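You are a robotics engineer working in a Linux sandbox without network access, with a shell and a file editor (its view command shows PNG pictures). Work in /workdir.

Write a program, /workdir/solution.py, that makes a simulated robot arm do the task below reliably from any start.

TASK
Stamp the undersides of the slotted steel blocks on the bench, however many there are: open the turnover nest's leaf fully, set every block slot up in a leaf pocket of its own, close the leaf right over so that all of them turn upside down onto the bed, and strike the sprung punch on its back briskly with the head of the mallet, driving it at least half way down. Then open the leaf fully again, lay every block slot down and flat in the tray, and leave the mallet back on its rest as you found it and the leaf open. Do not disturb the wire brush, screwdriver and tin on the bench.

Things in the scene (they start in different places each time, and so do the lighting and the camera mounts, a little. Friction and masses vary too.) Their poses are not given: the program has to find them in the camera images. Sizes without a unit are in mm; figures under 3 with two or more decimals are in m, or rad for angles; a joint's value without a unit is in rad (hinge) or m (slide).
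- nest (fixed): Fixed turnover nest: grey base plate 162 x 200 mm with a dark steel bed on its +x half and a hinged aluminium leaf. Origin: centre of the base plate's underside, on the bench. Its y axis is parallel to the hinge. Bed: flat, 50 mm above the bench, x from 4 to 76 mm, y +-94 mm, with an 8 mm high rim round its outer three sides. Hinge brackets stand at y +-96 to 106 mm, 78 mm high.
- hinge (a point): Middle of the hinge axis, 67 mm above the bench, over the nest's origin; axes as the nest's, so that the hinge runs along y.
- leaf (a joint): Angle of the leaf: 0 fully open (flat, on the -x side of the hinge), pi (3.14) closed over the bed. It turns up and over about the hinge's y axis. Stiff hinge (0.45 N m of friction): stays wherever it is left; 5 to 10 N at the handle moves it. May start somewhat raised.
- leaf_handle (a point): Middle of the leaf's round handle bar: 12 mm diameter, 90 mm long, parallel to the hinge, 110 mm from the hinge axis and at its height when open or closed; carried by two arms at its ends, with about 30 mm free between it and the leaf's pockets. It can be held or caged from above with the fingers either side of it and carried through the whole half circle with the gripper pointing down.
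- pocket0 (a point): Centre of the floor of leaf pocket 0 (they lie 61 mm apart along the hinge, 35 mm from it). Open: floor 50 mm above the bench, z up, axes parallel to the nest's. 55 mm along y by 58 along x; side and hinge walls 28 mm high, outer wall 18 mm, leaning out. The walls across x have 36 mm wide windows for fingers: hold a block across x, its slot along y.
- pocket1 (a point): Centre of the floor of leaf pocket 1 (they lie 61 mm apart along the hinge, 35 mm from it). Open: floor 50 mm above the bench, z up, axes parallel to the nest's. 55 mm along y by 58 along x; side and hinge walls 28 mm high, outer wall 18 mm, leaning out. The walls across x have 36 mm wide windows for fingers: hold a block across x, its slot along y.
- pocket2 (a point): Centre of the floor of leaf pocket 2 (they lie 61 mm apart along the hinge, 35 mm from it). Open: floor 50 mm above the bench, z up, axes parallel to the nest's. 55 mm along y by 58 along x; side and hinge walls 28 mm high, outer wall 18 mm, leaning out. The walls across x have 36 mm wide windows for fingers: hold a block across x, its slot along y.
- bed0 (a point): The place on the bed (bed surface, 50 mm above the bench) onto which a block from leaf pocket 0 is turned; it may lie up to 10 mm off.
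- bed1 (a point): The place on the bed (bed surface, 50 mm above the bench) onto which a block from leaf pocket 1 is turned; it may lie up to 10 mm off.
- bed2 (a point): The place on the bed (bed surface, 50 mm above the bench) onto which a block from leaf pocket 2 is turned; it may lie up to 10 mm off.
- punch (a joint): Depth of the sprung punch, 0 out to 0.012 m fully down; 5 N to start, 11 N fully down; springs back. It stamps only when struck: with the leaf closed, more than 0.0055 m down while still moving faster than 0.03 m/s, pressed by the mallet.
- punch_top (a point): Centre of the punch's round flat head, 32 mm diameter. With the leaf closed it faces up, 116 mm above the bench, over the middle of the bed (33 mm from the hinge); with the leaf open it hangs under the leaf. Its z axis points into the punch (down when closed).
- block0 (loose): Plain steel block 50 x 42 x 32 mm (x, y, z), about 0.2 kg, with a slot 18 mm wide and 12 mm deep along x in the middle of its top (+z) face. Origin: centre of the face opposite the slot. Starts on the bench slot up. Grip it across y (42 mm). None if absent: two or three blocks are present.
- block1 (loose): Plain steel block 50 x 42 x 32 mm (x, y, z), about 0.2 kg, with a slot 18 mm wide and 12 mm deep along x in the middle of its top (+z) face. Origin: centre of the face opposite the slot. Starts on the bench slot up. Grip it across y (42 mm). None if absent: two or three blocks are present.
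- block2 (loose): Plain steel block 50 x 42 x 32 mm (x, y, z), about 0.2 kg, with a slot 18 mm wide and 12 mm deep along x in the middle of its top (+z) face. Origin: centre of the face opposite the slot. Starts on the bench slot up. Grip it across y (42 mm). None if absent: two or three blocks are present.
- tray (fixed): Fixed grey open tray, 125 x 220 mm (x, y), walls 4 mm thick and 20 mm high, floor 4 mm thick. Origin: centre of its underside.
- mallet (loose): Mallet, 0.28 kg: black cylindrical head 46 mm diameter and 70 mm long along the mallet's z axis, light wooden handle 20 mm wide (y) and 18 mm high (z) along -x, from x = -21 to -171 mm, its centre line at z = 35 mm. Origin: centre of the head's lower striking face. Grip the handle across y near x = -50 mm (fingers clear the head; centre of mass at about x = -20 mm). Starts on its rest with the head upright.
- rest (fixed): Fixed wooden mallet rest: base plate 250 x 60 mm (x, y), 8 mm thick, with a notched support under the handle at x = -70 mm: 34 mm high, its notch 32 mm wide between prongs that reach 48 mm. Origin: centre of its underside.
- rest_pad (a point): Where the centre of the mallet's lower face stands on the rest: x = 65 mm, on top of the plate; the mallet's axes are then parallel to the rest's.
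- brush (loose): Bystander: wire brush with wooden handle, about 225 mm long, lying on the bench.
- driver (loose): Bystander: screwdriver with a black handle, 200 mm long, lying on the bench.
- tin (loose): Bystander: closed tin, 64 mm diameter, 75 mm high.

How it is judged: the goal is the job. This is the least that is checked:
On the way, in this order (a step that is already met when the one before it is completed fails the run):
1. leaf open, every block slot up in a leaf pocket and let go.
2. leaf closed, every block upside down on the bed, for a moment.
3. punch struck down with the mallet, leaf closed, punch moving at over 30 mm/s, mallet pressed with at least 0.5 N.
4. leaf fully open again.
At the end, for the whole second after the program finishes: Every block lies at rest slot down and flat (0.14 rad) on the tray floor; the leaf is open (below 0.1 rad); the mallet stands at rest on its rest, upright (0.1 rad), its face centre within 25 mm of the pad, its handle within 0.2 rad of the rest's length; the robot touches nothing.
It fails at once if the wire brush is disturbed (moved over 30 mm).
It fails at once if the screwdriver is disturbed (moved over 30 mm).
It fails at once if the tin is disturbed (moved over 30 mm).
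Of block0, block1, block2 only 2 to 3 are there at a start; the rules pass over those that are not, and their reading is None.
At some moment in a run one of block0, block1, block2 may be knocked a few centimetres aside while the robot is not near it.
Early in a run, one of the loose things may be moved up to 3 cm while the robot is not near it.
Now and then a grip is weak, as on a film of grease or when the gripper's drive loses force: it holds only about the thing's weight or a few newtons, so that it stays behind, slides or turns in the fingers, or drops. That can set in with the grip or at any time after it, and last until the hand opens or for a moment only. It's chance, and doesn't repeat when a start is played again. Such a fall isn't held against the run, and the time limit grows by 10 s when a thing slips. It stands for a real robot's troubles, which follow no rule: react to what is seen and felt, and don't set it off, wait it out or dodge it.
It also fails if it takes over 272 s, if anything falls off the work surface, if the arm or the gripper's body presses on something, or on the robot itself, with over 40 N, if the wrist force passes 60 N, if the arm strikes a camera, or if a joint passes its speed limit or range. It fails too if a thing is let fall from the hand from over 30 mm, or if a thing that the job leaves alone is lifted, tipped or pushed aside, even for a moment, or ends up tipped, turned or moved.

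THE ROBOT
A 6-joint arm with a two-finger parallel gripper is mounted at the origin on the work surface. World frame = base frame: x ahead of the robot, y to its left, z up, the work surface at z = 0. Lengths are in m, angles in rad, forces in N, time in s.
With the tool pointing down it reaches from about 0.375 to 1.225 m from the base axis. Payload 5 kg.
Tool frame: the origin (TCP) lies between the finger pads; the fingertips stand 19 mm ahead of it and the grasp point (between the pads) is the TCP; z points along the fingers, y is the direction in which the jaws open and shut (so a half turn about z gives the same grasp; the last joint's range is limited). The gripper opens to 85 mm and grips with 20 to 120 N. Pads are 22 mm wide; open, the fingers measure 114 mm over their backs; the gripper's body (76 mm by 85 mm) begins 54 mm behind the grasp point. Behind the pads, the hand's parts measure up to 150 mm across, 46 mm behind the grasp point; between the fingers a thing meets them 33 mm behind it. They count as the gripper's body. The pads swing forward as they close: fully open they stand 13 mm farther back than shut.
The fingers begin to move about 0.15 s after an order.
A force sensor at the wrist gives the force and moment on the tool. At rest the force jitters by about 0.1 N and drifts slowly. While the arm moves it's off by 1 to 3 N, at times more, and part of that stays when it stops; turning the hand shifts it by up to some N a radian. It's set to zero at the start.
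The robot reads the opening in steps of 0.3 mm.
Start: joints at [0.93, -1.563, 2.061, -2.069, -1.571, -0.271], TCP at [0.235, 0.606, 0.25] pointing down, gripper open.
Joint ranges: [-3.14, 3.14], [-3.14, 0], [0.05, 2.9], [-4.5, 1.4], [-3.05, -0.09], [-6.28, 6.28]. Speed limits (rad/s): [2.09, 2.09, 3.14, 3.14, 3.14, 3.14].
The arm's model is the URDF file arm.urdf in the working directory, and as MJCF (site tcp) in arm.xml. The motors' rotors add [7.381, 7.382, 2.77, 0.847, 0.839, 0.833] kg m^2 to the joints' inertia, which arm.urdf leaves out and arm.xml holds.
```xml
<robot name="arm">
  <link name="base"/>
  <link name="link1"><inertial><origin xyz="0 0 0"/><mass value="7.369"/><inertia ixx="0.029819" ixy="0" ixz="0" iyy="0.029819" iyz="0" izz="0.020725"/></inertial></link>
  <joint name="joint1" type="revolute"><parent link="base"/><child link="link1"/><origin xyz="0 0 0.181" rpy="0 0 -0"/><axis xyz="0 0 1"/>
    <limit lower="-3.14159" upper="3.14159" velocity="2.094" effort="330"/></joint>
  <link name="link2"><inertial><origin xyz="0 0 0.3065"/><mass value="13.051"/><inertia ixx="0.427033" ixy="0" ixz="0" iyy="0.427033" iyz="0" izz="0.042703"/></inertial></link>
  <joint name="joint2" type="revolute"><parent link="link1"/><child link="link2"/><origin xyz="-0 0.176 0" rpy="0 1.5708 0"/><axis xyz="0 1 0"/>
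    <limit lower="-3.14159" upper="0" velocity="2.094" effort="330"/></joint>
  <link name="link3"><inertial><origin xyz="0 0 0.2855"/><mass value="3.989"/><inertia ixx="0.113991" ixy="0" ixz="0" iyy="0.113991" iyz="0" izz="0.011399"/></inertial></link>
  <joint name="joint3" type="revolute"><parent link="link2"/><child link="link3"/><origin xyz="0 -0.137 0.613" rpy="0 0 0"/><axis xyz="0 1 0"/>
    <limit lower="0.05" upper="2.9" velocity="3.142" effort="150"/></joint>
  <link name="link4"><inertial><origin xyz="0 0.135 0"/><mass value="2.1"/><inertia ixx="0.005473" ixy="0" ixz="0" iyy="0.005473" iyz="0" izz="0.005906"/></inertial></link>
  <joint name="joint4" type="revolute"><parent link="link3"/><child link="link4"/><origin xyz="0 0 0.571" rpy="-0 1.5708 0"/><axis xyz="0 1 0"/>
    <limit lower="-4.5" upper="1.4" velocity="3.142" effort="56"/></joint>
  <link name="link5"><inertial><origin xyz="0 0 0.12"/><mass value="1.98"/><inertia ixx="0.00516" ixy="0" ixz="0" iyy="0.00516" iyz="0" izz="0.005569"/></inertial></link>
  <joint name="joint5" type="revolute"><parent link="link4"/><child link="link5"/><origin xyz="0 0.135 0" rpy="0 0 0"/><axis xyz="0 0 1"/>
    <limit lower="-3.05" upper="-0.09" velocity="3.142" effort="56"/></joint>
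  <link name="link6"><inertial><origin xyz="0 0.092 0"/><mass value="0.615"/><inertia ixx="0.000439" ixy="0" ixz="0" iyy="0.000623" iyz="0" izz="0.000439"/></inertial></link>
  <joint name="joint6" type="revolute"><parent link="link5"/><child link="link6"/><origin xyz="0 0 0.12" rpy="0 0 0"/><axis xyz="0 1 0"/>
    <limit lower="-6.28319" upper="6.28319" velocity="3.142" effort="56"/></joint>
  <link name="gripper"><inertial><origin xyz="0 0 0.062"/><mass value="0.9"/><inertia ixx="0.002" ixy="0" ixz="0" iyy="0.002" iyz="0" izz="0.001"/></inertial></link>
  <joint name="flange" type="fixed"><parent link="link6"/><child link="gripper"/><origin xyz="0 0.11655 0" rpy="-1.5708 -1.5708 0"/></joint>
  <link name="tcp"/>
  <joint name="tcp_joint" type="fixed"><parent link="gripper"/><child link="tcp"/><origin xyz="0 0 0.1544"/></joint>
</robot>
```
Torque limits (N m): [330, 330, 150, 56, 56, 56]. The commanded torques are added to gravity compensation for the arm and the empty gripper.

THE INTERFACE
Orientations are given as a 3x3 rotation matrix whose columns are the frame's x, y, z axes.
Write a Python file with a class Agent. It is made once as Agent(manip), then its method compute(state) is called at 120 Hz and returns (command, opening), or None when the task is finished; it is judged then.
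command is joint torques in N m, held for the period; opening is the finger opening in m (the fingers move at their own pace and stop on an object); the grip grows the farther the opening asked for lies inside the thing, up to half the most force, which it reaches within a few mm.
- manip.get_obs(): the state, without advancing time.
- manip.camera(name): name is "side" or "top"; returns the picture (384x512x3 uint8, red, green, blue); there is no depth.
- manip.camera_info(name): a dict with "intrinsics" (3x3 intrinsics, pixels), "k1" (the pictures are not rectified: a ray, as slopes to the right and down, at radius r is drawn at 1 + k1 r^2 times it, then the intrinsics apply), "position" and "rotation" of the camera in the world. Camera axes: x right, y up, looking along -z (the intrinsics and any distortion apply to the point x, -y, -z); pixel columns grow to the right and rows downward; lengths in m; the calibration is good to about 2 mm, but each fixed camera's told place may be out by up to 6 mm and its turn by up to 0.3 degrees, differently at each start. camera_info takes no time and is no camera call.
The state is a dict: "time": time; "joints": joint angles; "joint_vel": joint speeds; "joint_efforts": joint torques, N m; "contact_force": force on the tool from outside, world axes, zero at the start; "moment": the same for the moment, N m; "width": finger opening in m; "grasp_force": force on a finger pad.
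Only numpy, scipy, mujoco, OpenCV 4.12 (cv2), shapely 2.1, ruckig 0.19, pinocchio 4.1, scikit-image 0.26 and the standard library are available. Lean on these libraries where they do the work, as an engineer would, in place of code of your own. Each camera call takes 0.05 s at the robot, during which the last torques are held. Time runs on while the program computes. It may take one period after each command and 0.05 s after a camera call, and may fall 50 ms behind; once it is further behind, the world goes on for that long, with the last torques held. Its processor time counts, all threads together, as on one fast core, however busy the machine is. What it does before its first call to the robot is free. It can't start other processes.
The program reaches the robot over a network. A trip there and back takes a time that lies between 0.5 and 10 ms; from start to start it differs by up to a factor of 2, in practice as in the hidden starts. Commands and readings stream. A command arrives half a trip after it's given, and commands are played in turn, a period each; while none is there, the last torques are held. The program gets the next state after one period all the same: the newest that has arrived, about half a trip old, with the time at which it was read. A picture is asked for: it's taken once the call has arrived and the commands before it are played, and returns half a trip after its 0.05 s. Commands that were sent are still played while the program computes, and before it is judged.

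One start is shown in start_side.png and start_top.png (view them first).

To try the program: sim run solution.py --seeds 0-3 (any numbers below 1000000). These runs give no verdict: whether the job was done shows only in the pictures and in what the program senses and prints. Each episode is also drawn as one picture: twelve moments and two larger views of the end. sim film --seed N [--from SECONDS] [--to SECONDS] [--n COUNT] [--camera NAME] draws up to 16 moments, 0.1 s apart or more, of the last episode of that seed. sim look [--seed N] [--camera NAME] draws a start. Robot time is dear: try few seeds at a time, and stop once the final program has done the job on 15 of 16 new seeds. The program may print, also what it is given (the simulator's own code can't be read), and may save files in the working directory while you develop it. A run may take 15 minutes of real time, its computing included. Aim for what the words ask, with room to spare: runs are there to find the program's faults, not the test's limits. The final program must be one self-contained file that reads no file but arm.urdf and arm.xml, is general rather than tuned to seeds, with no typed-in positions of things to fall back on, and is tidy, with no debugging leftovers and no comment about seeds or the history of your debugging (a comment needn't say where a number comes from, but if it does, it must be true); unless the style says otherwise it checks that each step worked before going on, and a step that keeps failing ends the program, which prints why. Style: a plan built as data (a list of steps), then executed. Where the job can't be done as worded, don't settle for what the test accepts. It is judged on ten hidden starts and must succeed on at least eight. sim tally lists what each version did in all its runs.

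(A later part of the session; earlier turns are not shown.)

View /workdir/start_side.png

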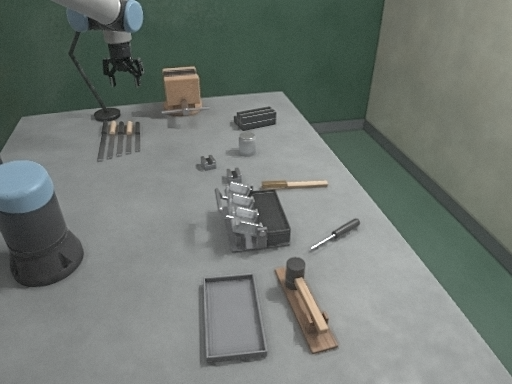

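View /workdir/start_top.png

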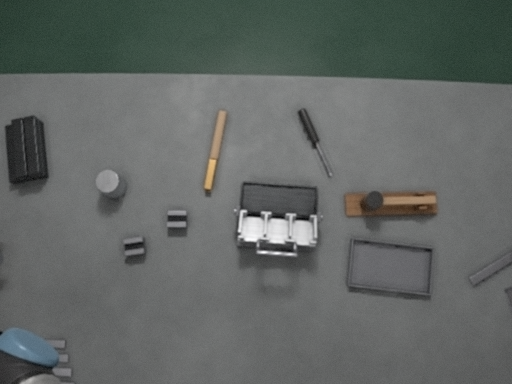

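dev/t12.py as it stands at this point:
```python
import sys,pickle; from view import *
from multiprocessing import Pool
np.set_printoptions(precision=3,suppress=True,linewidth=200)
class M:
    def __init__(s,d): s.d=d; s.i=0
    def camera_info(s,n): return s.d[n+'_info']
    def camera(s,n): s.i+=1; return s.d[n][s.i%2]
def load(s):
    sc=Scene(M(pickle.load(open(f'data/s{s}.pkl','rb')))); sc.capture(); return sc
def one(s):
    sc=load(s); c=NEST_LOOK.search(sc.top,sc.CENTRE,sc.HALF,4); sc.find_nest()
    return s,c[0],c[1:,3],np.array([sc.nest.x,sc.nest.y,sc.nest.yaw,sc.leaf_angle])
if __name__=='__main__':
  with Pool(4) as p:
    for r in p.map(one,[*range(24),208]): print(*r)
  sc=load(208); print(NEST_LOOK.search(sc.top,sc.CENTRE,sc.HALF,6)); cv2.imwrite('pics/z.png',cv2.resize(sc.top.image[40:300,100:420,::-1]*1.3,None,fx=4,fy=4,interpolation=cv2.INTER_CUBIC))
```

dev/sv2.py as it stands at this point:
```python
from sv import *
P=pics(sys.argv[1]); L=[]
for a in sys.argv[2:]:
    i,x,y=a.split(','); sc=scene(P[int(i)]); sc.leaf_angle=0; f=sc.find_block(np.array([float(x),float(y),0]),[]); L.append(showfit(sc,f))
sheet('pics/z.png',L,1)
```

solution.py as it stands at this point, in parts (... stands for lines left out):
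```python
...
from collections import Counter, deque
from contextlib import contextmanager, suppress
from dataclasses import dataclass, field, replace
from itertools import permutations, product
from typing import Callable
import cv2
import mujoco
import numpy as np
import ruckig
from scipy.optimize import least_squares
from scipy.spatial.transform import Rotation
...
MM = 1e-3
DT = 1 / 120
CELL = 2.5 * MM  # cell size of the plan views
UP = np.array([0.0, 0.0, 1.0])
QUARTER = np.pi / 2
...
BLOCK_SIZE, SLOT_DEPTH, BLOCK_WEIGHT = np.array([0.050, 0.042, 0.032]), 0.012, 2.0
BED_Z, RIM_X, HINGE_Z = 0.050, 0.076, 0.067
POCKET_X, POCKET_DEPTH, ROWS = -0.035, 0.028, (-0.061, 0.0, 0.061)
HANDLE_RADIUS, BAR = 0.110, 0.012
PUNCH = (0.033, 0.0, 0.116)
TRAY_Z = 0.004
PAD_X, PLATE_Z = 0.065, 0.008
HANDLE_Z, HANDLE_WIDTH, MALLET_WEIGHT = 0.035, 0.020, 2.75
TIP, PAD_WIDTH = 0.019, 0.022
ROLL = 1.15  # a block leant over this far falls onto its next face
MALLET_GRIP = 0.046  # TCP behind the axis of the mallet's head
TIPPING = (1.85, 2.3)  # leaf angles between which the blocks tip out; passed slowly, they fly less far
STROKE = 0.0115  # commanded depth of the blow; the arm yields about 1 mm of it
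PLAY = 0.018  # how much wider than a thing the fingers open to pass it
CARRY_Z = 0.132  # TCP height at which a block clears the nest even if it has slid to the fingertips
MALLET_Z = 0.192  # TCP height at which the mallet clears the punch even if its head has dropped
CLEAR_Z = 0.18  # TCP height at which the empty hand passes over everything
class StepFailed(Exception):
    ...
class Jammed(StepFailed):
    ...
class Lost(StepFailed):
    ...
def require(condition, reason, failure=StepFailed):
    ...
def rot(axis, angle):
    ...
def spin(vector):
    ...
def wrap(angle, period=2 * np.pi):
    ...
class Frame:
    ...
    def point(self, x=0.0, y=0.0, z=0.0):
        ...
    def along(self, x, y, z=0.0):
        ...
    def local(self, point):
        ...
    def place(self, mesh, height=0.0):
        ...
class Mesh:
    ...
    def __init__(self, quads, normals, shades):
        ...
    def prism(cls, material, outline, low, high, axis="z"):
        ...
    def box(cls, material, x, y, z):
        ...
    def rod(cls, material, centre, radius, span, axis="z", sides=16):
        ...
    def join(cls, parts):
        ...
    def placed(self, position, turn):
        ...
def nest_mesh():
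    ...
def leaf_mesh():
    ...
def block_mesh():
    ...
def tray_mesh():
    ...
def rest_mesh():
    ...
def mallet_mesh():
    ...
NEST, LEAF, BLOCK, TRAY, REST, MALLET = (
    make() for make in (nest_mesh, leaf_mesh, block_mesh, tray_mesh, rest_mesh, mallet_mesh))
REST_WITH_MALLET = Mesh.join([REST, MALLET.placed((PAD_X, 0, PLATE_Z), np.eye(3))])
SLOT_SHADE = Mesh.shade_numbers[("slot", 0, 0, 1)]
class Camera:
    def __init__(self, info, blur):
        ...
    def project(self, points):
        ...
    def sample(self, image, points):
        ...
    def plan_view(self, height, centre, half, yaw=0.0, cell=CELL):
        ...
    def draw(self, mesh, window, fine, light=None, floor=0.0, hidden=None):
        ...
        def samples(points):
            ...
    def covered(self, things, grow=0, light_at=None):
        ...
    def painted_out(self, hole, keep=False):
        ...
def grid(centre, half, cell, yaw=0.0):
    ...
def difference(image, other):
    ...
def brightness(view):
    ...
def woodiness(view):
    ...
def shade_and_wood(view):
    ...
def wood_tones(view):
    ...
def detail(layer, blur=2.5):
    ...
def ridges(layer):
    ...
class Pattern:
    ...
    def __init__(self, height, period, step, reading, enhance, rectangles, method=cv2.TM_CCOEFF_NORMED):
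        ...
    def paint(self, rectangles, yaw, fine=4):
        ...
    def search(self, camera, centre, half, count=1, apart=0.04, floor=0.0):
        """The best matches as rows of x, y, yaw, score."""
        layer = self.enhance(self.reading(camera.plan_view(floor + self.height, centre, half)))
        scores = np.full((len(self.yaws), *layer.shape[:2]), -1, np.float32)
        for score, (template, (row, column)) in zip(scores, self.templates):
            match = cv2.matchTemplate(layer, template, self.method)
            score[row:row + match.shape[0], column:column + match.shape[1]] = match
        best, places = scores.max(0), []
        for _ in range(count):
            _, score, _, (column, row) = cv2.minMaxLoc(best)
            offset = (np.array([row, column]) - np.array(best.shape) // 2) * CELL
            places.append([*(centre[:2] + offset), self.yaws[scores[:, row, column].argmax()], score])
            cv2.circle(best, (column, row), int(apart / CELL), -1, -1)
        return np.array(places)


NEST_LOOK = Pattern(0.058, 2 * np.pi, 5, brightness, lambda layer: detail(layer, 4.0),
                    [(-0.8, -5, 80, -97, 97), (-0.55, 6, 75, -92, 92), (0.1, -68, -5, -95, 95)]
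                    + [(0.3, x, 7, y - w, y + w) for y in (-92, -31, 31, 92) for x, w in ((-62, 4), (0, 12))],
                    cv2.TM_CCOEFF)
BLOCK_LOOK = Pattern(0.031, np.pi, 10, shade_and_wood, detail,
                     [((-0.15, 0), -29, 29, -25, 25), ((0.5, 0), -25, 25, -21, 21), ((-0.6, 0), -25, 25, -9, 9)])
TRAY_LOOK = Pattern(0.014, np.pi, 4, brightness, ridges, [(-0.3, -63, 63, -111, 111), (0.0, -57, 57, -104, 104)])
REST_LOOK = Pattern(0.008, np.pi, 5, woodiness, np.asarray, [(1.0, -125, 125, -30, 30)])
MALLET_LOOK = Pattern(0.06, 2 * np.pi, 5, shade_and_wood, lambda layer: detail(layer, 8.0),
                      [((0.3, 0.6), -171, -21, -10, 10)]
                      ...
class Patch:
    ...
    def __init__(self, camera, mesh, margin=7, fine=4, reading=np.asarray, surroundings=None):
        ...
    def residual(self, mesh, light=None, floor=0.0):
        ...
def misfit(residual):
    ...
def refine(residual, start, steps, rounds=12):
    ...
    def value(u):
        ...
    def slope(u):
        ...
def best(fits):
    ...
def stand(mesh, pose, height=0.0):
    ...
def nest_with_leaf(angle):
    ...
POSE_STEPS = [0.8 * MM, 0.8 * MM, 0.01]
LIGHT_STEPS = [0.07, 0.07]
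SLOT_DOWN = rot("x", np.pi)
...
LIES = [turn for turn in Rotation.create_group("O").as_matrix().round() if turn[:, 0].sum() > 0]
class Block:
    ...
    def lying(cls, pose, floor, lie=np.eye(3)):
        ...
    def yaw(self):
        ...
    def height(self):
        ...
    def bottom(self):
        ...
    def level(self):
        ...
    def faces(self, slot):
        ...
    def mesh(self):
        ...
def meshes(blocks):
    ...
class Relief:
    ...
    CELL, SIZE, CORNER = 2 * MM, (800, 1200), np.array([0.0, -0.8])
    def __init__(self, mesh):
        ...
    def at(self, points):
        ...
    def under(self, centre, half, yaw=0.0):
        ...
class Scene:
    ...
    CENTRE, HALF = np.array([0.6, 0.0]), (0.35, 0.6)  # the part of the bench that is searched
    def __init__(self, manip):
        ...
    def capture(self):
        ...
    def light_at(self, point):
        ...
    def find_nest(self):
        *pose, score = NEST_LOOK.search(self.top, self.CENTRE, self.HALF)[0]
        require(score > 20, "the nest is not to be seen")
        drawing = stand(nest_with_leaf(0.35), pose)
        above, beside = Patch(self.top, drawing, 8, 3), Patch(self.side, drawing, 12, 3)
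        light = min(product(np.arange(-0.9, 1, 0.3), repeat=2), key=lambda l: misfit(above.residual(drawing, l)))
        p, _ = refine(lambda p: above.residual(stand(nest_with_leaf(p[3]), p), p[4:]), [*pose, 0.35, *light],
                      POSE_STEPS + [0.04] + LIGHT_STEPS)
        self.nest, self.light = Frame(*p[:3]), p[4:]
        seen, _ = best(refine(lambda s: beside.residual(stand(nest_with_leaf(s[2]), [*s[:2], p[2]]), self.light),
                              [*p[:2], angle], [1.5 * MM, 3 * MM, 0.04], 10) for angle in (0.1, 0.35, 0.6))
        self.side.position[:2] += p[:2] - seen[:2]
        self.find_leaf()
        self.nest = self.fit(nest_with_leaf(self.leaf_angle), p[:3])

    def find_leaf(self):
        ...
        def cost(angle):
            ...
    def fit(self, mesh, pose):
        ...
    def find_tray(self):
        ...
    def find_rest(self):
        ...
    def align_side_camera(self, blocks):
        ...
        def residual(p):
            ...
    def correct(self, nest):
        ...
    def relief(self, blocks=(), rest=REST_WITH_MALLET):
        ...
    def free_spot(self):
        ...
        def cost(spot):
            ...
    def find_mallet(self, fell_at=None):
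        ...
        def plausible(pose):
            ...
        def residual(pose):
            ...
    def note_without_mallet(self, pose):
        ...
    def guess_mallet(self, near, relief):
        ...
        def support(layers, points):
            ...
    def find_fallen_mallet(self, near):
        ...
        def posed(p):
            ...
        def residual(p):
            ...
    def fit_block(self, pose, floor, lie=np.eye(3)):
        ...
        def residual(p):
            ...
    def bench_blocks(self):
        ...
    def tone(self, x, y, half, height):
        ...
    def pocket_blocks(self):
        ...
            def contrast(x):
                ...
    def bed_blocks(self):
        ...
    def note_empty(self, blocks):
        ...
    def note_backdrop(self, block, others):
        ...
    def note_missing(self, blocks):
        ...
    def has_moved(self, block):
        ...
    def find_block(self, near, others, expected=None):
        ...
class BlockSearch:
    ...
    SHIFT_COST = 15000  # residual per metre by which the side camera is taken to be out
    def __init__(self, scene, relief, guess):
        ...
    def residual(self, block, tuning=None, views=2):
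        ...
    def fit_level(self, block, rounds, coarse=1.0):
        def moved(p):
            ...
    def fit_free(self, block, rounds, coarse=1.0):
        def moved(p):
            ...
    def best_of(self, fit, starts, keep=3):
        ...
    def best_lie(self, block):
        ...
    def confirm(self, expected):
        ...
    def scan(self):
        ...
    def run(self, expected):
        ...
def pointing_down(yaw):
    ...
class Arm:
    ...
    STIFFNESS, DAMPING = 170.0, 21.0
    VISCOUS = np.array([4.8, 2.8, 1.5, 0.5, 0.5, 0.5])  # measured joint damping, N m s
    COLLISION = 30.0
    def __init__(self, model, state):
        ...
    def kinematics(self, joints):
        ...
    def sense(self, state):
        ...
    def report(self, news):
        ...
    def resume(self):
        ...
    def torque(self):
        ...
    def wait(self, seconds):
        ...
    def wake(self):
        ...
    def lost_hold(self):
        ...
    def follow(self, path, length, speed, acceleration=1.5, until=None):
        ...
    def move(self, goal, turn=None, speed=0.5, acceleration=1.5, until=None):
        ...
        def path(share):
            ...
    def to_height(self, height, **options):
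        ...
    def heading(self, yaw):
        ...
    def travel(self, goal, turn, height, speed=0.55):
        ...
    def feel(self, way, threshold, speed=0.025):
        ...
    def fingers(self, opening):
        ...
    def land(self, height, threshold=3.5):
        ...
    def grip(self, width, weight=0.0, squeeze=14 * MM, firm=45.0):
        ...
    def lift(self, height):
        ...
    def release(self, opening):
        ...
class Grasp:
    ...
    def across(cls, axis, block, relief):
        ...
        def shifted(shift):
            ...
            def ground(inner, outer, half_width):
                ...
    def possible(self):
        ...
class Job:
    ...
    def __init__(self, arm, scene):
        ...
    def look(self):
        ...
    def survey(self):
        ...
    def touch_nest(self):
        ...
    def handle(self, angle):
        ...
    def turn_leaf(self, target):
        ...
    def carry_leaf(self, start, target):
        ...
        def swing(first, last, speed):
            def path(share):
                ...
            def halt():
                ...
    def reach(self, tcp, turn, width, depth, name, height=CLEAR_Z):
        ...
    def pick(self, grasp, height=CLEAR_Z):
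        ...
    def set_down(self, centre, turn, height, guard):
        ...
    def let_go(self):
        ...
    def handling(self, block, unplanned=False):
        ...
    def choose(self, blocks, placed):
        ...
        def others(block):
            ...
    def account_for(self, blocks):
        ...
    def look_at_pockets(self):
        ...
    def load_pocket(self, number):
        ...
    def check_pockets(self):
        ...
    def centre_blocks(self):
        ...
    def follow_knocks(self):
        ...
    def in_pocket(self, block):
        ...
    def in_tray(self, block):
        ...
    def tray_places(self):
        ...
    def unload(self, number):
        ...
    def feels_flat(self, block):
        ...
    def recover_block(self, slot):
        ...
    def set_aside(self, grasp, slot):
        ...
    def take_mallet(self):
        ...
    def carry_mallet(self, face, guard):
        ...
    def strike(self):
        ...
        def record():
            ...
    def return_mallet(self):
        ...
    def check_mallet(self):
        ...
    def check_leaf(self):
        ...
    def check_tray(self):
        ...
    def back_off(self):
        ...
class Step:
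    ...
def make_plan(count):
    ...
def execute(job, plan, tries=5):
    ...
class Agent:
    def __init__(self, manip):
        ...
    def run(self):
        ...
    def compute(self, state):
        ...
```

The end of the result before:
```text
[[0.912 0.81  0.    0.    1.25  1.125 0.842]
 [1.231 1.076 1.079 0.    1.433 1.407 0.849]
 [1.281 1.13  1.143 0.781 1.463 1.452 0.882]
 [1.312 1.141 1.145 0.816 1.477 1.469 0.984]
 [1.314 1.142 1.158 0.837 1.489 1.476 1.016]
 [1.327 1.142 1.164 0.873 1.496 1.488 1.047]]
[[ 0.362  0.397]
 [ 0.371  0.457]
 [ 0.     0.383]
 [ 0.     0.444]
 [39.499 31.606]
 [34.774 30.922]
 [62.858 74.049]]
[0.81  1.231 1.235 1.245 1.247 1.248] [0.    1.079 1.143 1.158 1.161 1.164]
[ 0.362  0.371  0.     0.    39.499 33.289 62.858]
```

```bash
cd /workdir && python - <<'E'
def edit(p,pairs):
    s=open(p).read()
    for a,b in pairs:
        assert s.count(a)==1,(p,a)
        s=s.replace(a,b)
    open(p,'w').write(s)
edit('dev/a_head.py',[("for x, w in ((-62, 4), (0, 12))])","for x, w in ((-62, 4), (0, 12))],\n                    cv2.TM_CCOEFF)"),
("rows of x, y, yaw, correlation.","rows of x, y, yaw, score.")])
edit('dev/b_fit.py',[('require(score > 0.3, "the nest','require(score > 20, "the nest')])
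E
cat dev/a_head.py dev/b_fit.py dev/c_arm.py dev/d_job.py > solution.py
cat > dev/t14.py <<'E'
from t12 import *
def one(s):
    sc=load(s); sc.find_nest(); sc.find_tray(); sc.find_rest(); B=sc.bench_blocks(); p0=sc.side.position.copy(); a0=sc.leaf_angle; sc.align_side_camera(B); sc.find_leaf()
    T=TRAY_LOOK.search(sc.top,sc.CENTRE,sc.HALF,2,.1)[:,3]; R=REST_LOOK.search(sc.top,sc.CENTRE,sc.HALF,2,.2)[:,3]
    rel=sc.relief(); K=[c[3] for c in BLOCK_LOOK.search(sc.top,sc.CENTRE,sc.HALF,10) if not rel.under(c[:3],(.02,.016),c[2]).any()]
    f,_=sc.find_mallet()
    rest=sc.rest.place(REST); pose=(*f[:2],np.arctan2(_[1,0],_[0,0])); patch=Patch(sc.top,Mesh.join([rest,stand(MALLET,pose,PLATE_Z)]),5,reading=wood_tones)
    g=np.std(patch.residual(Mesh.join([rest,stand(MALLET,pose,PLATE_Z)])))/np.std(patch.residual(rest))
    bed=sc.tone(.045,0,(.015,.06),BED_Z); land=[np.mean([brightness(sc.top.plan_view(.032,Frame(*b.centre[:2],b.yaw).point(0,y),(.015,.002),b.yaw,MM)).mean() for y in (-.015,.015)]) for b in B]
    im=np.hstack([cv2.resize(overlay(c,[sc.nest.place(nest_with_leaf(a0))],3,4),(250,220)) for c in sc.cameras]); cv2.putText(im,str(s),(2,15),0,.5,(0,255,255))
    return f"{s} n={len(B)} blk {K[len(B)-1]:.2f}/{K[len(B)]:.2f} tray {T.round(2)} rest {R.round(2)} leaf {a0:.2f} {sc.leaf_angle:.2f} mallet {sc.rest.local(f)[:2]} g{g:.2f} yaw {wrap(sc.rest.yaw):.1f} bedc {np.mean(land)-bed:.2f} nest {sc.nest.x:.3f} {sc.nest.y:.3f} {wrap(sc.nest.yaw):.2f}",im,a0
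with Pool(4) as p: R=p.map(one,[*range(24),208,*range(300,348)])
for r in R: print(r[0])
sheet('pics/z.png',[r[1] for r in sorted(R,key=lambda r:-r[2])[:16]],4)
E
OMP_NUM_THREADS=1 python dev/t14.py
```

View /workdir/pics/z.png

```text
multiprocessing.pool.RemoteTraceback: 
"""
Traceback (most recent call last):
  File "/workdir/dev/t14.py", line 11, in one
    return f"{s} n={len(B)} blk {K[len(B)-1]:.2f}/{K[len(B)]:.2f} tray {T.round(2)} rest {R.round(2)} leaf {a0:.2f} {sc.leaf_angle:.2f} mallet {sc.rest.local(f)[:2]} g{g:.2f} yaw {wrap(sc.rest.yaw):.1f} bedc {np.mean(land)-bed:.2f} nest {sc.nest.x:.3f} {sc.nest.y:.3f} {wrap(sc.nest.yaw):.2f}",im,a0
                                                   ~^^^^^^^^
IndexError: list index out of range
"""

The above exception was the direct cause of the following exception:

Traceback (most recent call last):
  File "/workdir/dev/t14.py", line 12, in <module>
    with Pool(4) as p: R=p.map(one,[*range(24),208,*range(300,348)])
                         ~~~~~^^^^^^^^^^^^^^^^^^^^^^^^^^^^^^^^^^^^^^
IndexError: list index out of range
```

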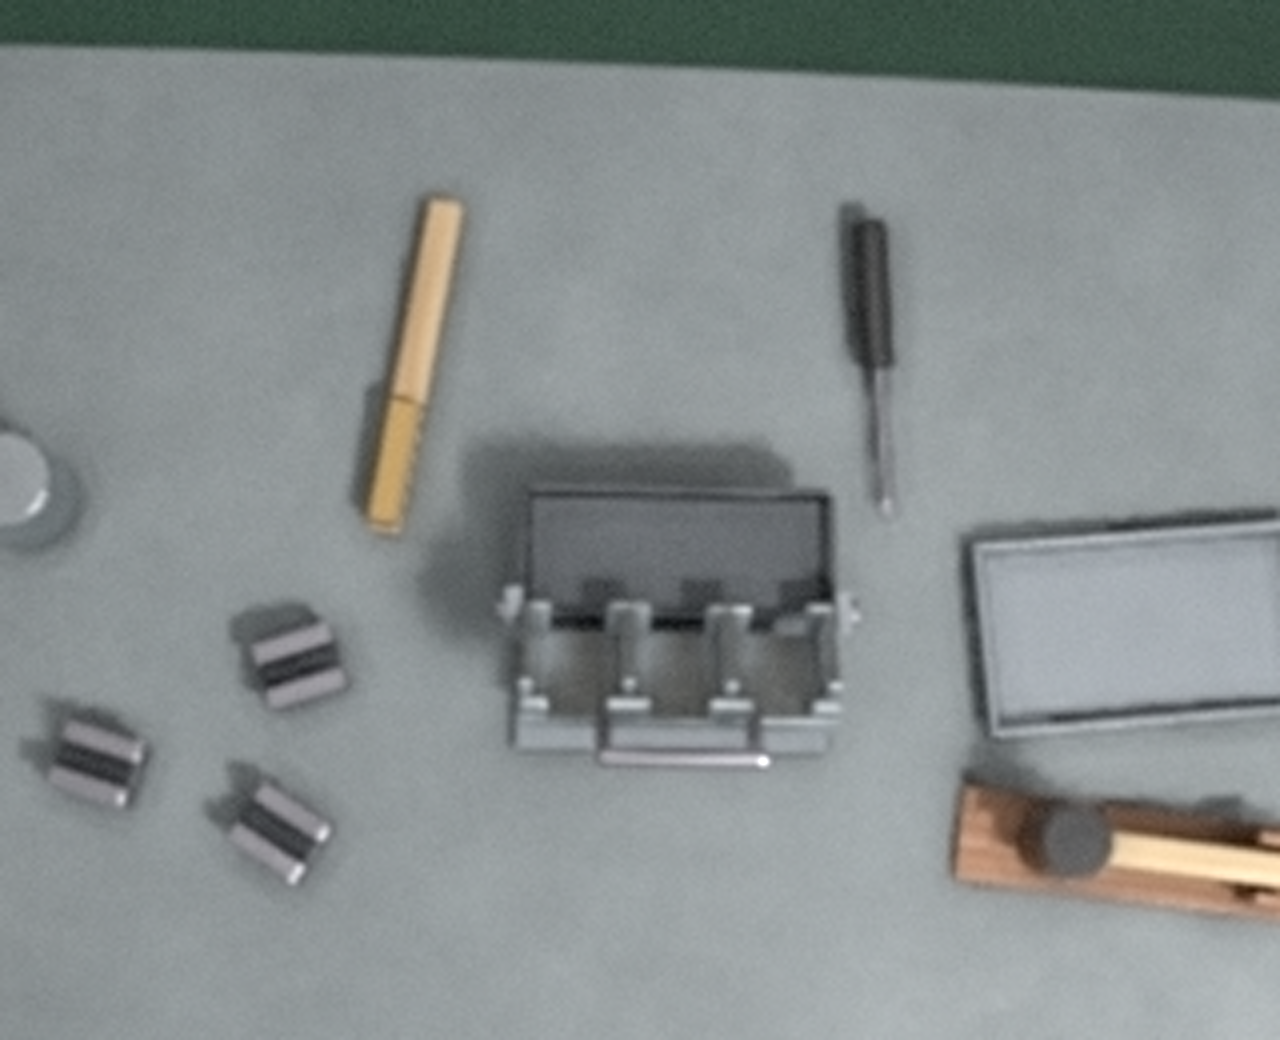

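```bash
cd /workdir && sed -i 's/c\[2\]).any()\]/c[2]).any()]+[0]/' dev/t14.py; OMP_NUM_THREADS=1 python dev/t14.py
```

View /workdir/pics/z.png

```text
0 n=2 blk 0.82/0.51 tray [0.67 0.36] rest [0.86 0.78] leaf 0.48 0.48 mallet [ 0.065 -0.   ] g0.53 yaw 1.7 bedc 0.87 nest 0.585 0.006 -0.20
1 n=3 blk 0.80/0.38 tray [0.66 0.4 ] rest [0.82 0.63] leaf 0.18 0.26 mallet [0.066 0.001] g0.48 yaw 1.5 bedc 0.63 nest 0.571 0.051 0.18
2 n=2 blk 0.80/0.51 tray [0.74 0.37] rest [0.81 0.7 ] leaf 0.34 0.35 mallet [0.066 0.   ] g0.55 yaw 1.6 bedc 1.02 nest 0.575 0.007 -0.17
3 n=3 blk 0.74/0.54 tray [0.71 0.46] rest [0.85 0.65] leaf 0.04 0.03 mallet [ 0.067 -0.001] g0.63 yaw 1.6 bedc 0.97 nest 0.563 0.000 0.02
4 n=2 blk 0.79/0.50 tray [0.75 0.36] rest [0.87 0.78] leaf 0.40 0.54 mallet [0.065 0.   ] g0.54 yaw 1.7 bedc 0.40 nest 0.584 0.019 -0.17
5 n=3 blk 0.76/0.00 tray [0.64 0.41] rest [0.87 0.64] leaf 0.03 0.03 mallet [ 0.065 -0.   ] g0.57 yaw 1.7 bedc 1.01 nest 0.586 0.036 -0.09
6 n=3 blk 0.73/0.44 tray [0.76 0.4 ] rest [0.86 0.65] leaf 0.61 0.61 mallet [ 0.066 -0.001] g0.52 yaw 1.7 bedc 0.83 nest 0.575 0.007 -0.05
7 n=3 blk 0.76/0.00 tray [0.71 0.41] rest [0.81 0.69] leaf 0.18 0.19 mallet [ 0.065 -0.002] g0.55 yaw 1.6 bedc 0.64 nest 0.580 0.038 -0.10
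8 n=2 blk 0.82/0.47 tray [0.8 0.4] rest [0.85 0.66] leaf 0.16 0.18 mallet [ 0.066 -0.002] g0.56 yaw 1.5 bedc 0.65 nest 0.575 0.016 0.07
9 n=3 blk 0.79/0.44 tray [0.6  0.41] rest [0.8  0.68] leaf 0.43 0.50 mallet [0.066 0.001] g0.47 yaw 1.6 bedc 1.06 nest 0.595 0.008 0.10
10 n=2 blk 0.81/0.39 tray [0.6  0.35] rest [0.82 0.68] leaf 0.35 0.36 mallet [0.066 0.001] g0.46 yaw 1.6 bedc 0.63 nest 0.591 0.001 -0.14
11 n=3 blk 0.81/0.39 tray [0.84 0.39] rest [0.83 0.7 ] leaf 0.12 0.13 mallet [0.066 0.002] g0.58 yaw 1.6 bedc 0.62 nest 0.557 0.018 -0.19
12 n=3 blk 0.85/0.42 tray [0.61 0.44] rest [0.84 0.69] leaf 0.18 0.20 mallet [0.065 0.001] g0.51 yaw 1.7 bedc 0.72 nest 0.568 0.045 -0.13
13 n=3 blk 0.84/0.51 tray [0.65 0.39] rest [0.83 0.69] leaf 0.05 0.04 mallet [0.065 0.001] g0.45 yaw 1.6 bedc 1.03 nest 0.594 0.040 -0.10
14 n=3 blk 0.82/0.51 tray [0.79 0.43] rest [0.81 0.65] leaf 0.37 0.37 mallet [ 0.065 -0.   ] g0.64 yaw 1.7 bedc 0.48 nest 0.585 0.015 0.14
15 n=3 blk 0.82/0.53 tray [0.81 0.47] rest [0.8  0.68] leaf 0.31 0.32 mallet [0.065 0.   ] g0.59 yaw 1.6 bedc 0.54 nest 0.582 0.037 -0.18
16 n=3 blk 0.79/0.52 tray [0.63 0.43] rest [0.8  0.63] leaf 0.37 0.37 mallet [ 0.066 -0.   ] g0.47 yaw 1.6 bedc 0.55 nest 0.575 0.009 -0.07
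17 n=3 blk 0.77/0.53 tray [0.69 0.38] rest [0.87 0.65] leaf 0.11 0.13 mallet [ 0.066 -0.001] g0.52 yaw 1.5 bedc 0.91 nest 0.581 0.005 -0.06
18 n=2 blk 0.75/0.38 tray [0.76 0.38] rest [0.8  0.64] leaf 0.59 0.61 mallet [0.065 0.001] g0.50 yaw 1.6 bedc 0.89 nest 0.573 0.032 -0.17
19 n=3 blk 0.82/0.48 tray [0.78 0.4 ] rest [0.85 0.68] leaf 0.15 0.18 mallet [0.065 0.   ] g0.60 yaw 1.7 bedc 0.47 nest 0.578 0.047 -0.17
20 n=2 blk 0.85/0.42 tray [0.74 0.38] rest [0.83 0.72] leaf 0.26 0.26 mallet [ 0.066 -0.001] g0.61 yaw 1.5 bedc 0.66 nest 0.567 0.011 0.00
21 n=2 blk 0.83/0.42 tray [0.71 0.39] rest [0.8  0.67] leaf 0.37 0.37 mallet [ 0.066 -0.   ] g0.56 yaw 1.6 bedc 0.64 nest 0.591 0.029 -0.17
22 n=3 blk 0.70/0.43 tray [0.8  0.44] rest [0.8  0.63] leaf 0.29 0.29 mallet [0.066 0.001] g0.51 yaw 1.6 bedc 0.77 nest 0.570 -0.001 0.06
23 n=2 blk 0.81/0.44 tray [0.83 0.39] rest [0.84 0.66] leaf 0.37 0.37 mallet [0.065 0.   ] g0.51 yaw 1.5 bedc 0.43 nest 0.583 0.021 -0.16
208 n=3 blk 0.79/0.47 tray [0.82 0.39] rest [0.85 0.66] leaf 0.61 0.61 mallet [ 0.065 -0.001] g0.58 yaw 1.5 bedc 0.28 nest 0.588 0.025 0.05
300 n=3 blk 0.83/0.45 tray [0.64 0.36] rest [0.87 0.69] leaf 0.52 0.52 mallet [ 0.066 -0.001] g0.47 yaw 1.7 bedc 0.51 nest 0.578 0.021 -0.10
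301 n=2 blk 0.86/0.51 tray [0.77 0.4 ] rest [0.81 0.74] leaf 0.52 0.52 mallet [0.065 0.001] g0.54 yaw 1.6 bedc 0.34 nest 0.573 -0.006 0.17
302 n=3 blk 0.82/0.48 tray [0.76 0.41] rest [0.85 0.61] leaf 0.12 0.13 mallet [ 0.065 -0.001] g0.54 yaw 1.5 bedc 0.51 nest 0.591 0.027 0.02
303 n=2 blk 0.80/0.42 tray [0.77 0.42] rest [0.78 0.59] leaf 0.47 0.48 mallet [0.066 0.001] g0.60 yaw 1.6 bedc 0.78 nest 0.569 0.013 -0.10
304 n=2 blk 0.83/0.52 tray [0.7  0.48] rest [0.82 0.7 ] leaf 0.13 0.11 mallet [0.065 0.001] g0.49 yaw 1.5 bedc 0.80 nest 0.579 0.045 0.05
305 n=3 blk 0.77/0.48 tray [0.61 0.54] rest [0.79 0.65] leaf 0.00 0.04 mallet [0.065 0.   ] g0.55 yaw 1.6 bedc 0.48 nest 0.585 0.034 0.01
306 n=3 blk 0.81/0.47 tray [0.63 0.43] rest [0.87 0.63] leaf 0.52 0.55 mallet [0.065 0.001] g0.52 yaw 1.5 bedc 0.97 nest 0.563 0.010 0.14
307 n=3 blk 0.86/0.43 tray [0.76 0.4 ] rest [0.8  0.71] leaf 0.13 0.15 mallet [0.065 0.001] g0.55 yaw 1.6 bedc 0.67 nest 0.583 0.034 0.16
308 n=3 blk 0.71/0.51 tray [0.76 0.51] rest [0.83 0.68] leaf 0.16 0.15 mallet [0.065 0.001] g0.49 yaw 1.5 bedc 0.87 nest 0.581 0.022 -0.00
309 n=2 blk 0.75/0.47 tray [0.7  0.35] rest [0.86 0.59] leaf 0.15 0.15 mallet [ 0.066 -0.001] g0.48 yaw 1.5 bedc 0.68 nest 0.575 -0.010 0.05
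310 n=3 blk 0.81/0.40 tray [0.8 0.4] rest [0.81 0.68] leaf 0.16 0.18 mallet [0.066 0.   ] g0.56 yaw 1.6 bedc 0.77 nest 0.582 0.042 0.07
311 n=3 blk 0.84/0.49 tray [0.8 0.5] rest [0.85 0.69] leaf 0.10 0.08 mallet [0.065 0.   ] g0.56 yaw 1.6 bedc 0.51 nest 0.570 0.024 0.08
312 n=3 blk 0.79/0.53 tray [0.79 0.41] rest [0.85 0.62] leaf 0.53 0.39 mallet [ 0.065 -0.   ] g0.57 yaw 1.6 bedc 0.59 nest 0.565 0.008 -0.19
313 n=2 blk 0.83/0.38 tray [0.75 0.42] rest [0.85 0.69] leaf 0.40 0.43 mallet [ 0.065 -0.   ] g0.57 yaw 1.7 bedc 0.46 nest 0.581 0.024 -0.03
314 n=3 blk 0.78/0.50 tray [0.67 0.55] rest [0.83 0.69] leaf 0.08 0.08 mallet [0.065 0.   ] g0.53 yaw 1.5 bedc 0.90 nest 0.590 0.029 0.02
315 n=2 blk 0.82/0.44 tray [0.84 0.43] rest [0.87 0.62] leaf 0.53 0.55 mallet [ 0.066 -0.   ] g0.51 yaw 1.7 bedc 0.45 nest 0.583 0.034 0.09
316 n=3 blk 0.73/0.58 tray [0.72 0.49] rest [0.87 0.67] leaf 0.08 0.08 mallet [ 0.066 -0.   ] g0.53 yaw 1.7 bedc 0.48 nest 0.588 -0.007 -0.00
317 n=2 blk 0.73/0.47 tray [0.67 0.42] rest [0.86 0.66] leaf 0.08 0.08 mallet [ 0.065 -0.   ] g0.53 yaw 1.7 bedc 0.75 nest 0.592 -0.000 0.12
318 n=3 blk 0.78/0.51 tray [0.71 0.4 ] rest [0.8  0.66] leaf 0.31 0.29 mallet [0.064 0.003] g0.57 yaw 1.6 bedc 0.91 nest 0.587 0.032 -0.16
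319 n=3 blk 0.78/0.41 tray [0.76 0.36] rest [0.77 0.68] leaf 0.24 0.24 mallet [ 0.065 -0.   ] g0.55 yaw 1.6 bedc 0.40 nest 0.561 0.044 -0.09
320 n=2 blk 0.74/0.47 tray [0.65 0.41] rest [0.81 0.69] leaf 0.23 0.21 mallet [0.065 0.   ] g0.52 yaw 1.6 bedc 0.73 nest 0.585 0.031 0.06
321 n=2 blk 0.84/0.00 tray [0.71 0.5 ] rest [0.84 0.62] leaf 0.34 0.29 mallet [ 0.065 -0.001] g0.52 yaw 1.4 bedc 0.54 nest 0.569 -0.005 0.02
322 n=3 blk 0.84/0.39 tray [0.62 0.42] rest [0.83 0.67] leaf 0.39 0.39 mallet [ 0.066 -0.   ] g0.51 yaw 1.5 bedc 0.67 nest 0.568 0.011 -0.09
323 n=3 blk 0.82/0.46 tray [0.86 0.42] rest [0.82 0.65] leaf 0.05 0.05 mallet [ 0.065 -0.   ] g0.60 yaw 1.6 bedc 0.57 nest 0.571 0.032 0.10
324 n=3 blk 0.78/0.00 tray [0.67 0.41] rest [0.82 0.63] leaf 0.34 0.34 mallet [0.065 0.   ] g0.54 yaw 1.5 bedc 0.68 nest 0.573 0.028 -0.08
325 n=2 blk 0.81/0.46 tray [0.76 0.48] rest [0.87 0.72] leaf 0.11 0.13 mallet [0.066 0.001] g0.48 yaw 1.6 bedc 0.41 nest 0.574 0.007 0.06
326 n=3 blk 0.86/0.00 tray [0.78 0.41] rest [0.83 0.62] leaf 0.24 0.26 mallet [0.065 0.   ] g0.51 yaw 1.5 bedc 0.49 nest 0.563 0.020 0.16
327 n=2 blk 0.85/0.00 tray [0.7  0.39] rest [0.87 0.73] leaf 0.47 0.47 mallet [ 0.066 -0.   ] g0.55 yaw 1.5 bedc 0.67 nest 0.575 -0.003 -0.14
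328 n=3 blk 0.81/0.43 tray [0.64 0.46] rest [0.83 0.7 ] leaf 0.47 0.47 mallet [ 0.065 -0.001] g0.52 yaw 1.6 bedc 0.66 nest 0.586 0.012 0.08
329 n=2 blk 0.80/0.38 tray [0.59 0.39] rest [0.81 0.76] leaf 0.34 0.34 mallet [ 0.065 -0.   ] g0.45 yaw 1.6 bedc 0.50 nest 0.561 -0.001 0.19
330 n=3 blk 0.82/0.53 tray [0.8  0.46] rest [0.8  0.63] leaf 0.48 0.50 mallet [0.065 0.001] g0.52 yaw 1.6 bedc 0.73 nest 0.597 0.040 -0.09
331 n=3 blk 0.74/0.00 tray [0.68 0.41] rest [0.84 0.65] leaf 0.51 0.51 mallet [ 0.065 -0.   ] g0.47 yaw 1.5 bedc 0.96 nest 0.571 0.006 -0.08
332 n=3 blk 0.84/0.46 tray [0.71 0.47] rest [0.81 0.71] leaf 0.18 0.16 mallet [0.066 0.001] g0.48 yaw 1.6 bedc 0.57 nest 0.564 0.031 0.06
333 n=2 blk 0.84/0.45 tray [0.71 0.4 ] rest [0.86 0.69] leaf 0.50 0.50 mallet [0.066 0.001] g0.50 yaw 1.5 bedc 0.38 nest 0.589 0.031 0.12
334 n=3 blk 0.86/0.00 tray [0.74 0.39] rest [0.8  0.72] leaf 0.21 0.20 mallet [ 0.066 -0.   ] g0.52 yaw 1.6 bedc 0.45 nest 0.578 0.012 -0.07
335 n=2 blk 0.82/0.41 tray [0.58 0.38] rest [0.85 0.69] leaf 0.55 0.56 mallet [0.066 0.   ] g0.52 yaw 1.6 bedc 0.74 nest 0.570 0.006 -0.05
336 n=2 blk 0.66/0.00 tray [0.7  0.41] rest [0.84 0.66] leaf 0.26 0.24 mallet [ 0.066 -0.001] g0.46 yaw 1.6 bedc 0.65 nest 0.590 0.008 -0.18
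337 n=2 blk 0.82/0.50 tray [0.67 0.38] rest [0.86 0.67] leaf 0.38 0.40 mallet [0.065 0.   ] g0.50 yaw 1.6 bedc 0.70 nest 0.563 0.004 0.16
338 n=2 blk 0.80/0.00 tray [0.69 0.48] rest [0.84 0.6 ] leaf 0.53 0.53 mallet [ 0.066 -0.001] g0.56 yaw 1.6 bedc 0.53 nest 0.586 0.034 0.03
339 n=3 blk 0.81/0.48 tray [0.81 0.41] rest [0.79 0.65] leaf 0.13 0.11 mallet [0.066 0.001] g0.48 yaw 1.6 bedc 0.77 nest 0.565 0.048 0.14
340 n=3 blk 0.76/0.48 tray [0.71 0.44] rest [0.85 0.68] leaf 0.60 0.55 mallet [0.065 0.001] g0.49 yaw 1.5 bedc 0.96 nest 0.586 0.023 0.07
341 n=2 blk 0.81/0.39 tray [0.7  0.39] rest [0.86 0.69] leaf 0.01 0.03 mallet [0.065 0.   ] g0.43 yaw 1.4 bedc 0.67 nest 0.584 0.017 0.17
342 n=2 blk 0.81/0.42 tray [0.8  0.42] rest [0.83 0.63] leaf 0.31 0.40 mallet [ 0.065 -0.001] g0.51 yaw 1.5 bedc 0.88 nest 0.576 0.014 -0.15
343 n=2 blk 0.87/0.45 tray [0.62 0.38] rest [0.85 0.69] leaf 0.24 0.19 mallet [ 0.066 -0.   ] g0.53 yaw 1.5 bedc 0.52 nest 0.578 -0.004 -0.16
344 n=2 blk 0.81/0.00 tray [0.69 0.45] rest [0.86 0.62] leaf 0.58 0.58 mallet [0.065 0.   ] g0.55 yaw 1.5 bedc 0.51 nest 0.584 0.016 -0.06
345 n=3 blk 0.77/0.43 tray [0.8 0.4] rest [0.86 0.63] leaf 0.43 0.44 mallet [0.065 0.001] g0.53 yaw 1.5 bedc 0.53 nest 0.586 0.015 -0.13
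346 n=2 blk 0.86/0.50 tray [0.68 0.36] rest [0.85 0.66] leaf 0.15 0.18 mallet [0.066 0.   ] g0.46 yaw 1.7 bedc 0.77 nest 0.562 0.028 -0.15
347 n=2 blk 0.77/0.48 tray [0.77 0.38] rest [0.82 0.66] leaf 0.50 0.53 mallet [0.065 0.   ] g0.59 yaw 1.5 bedc 0.89 nest 0.562 0.024 -0.12
```

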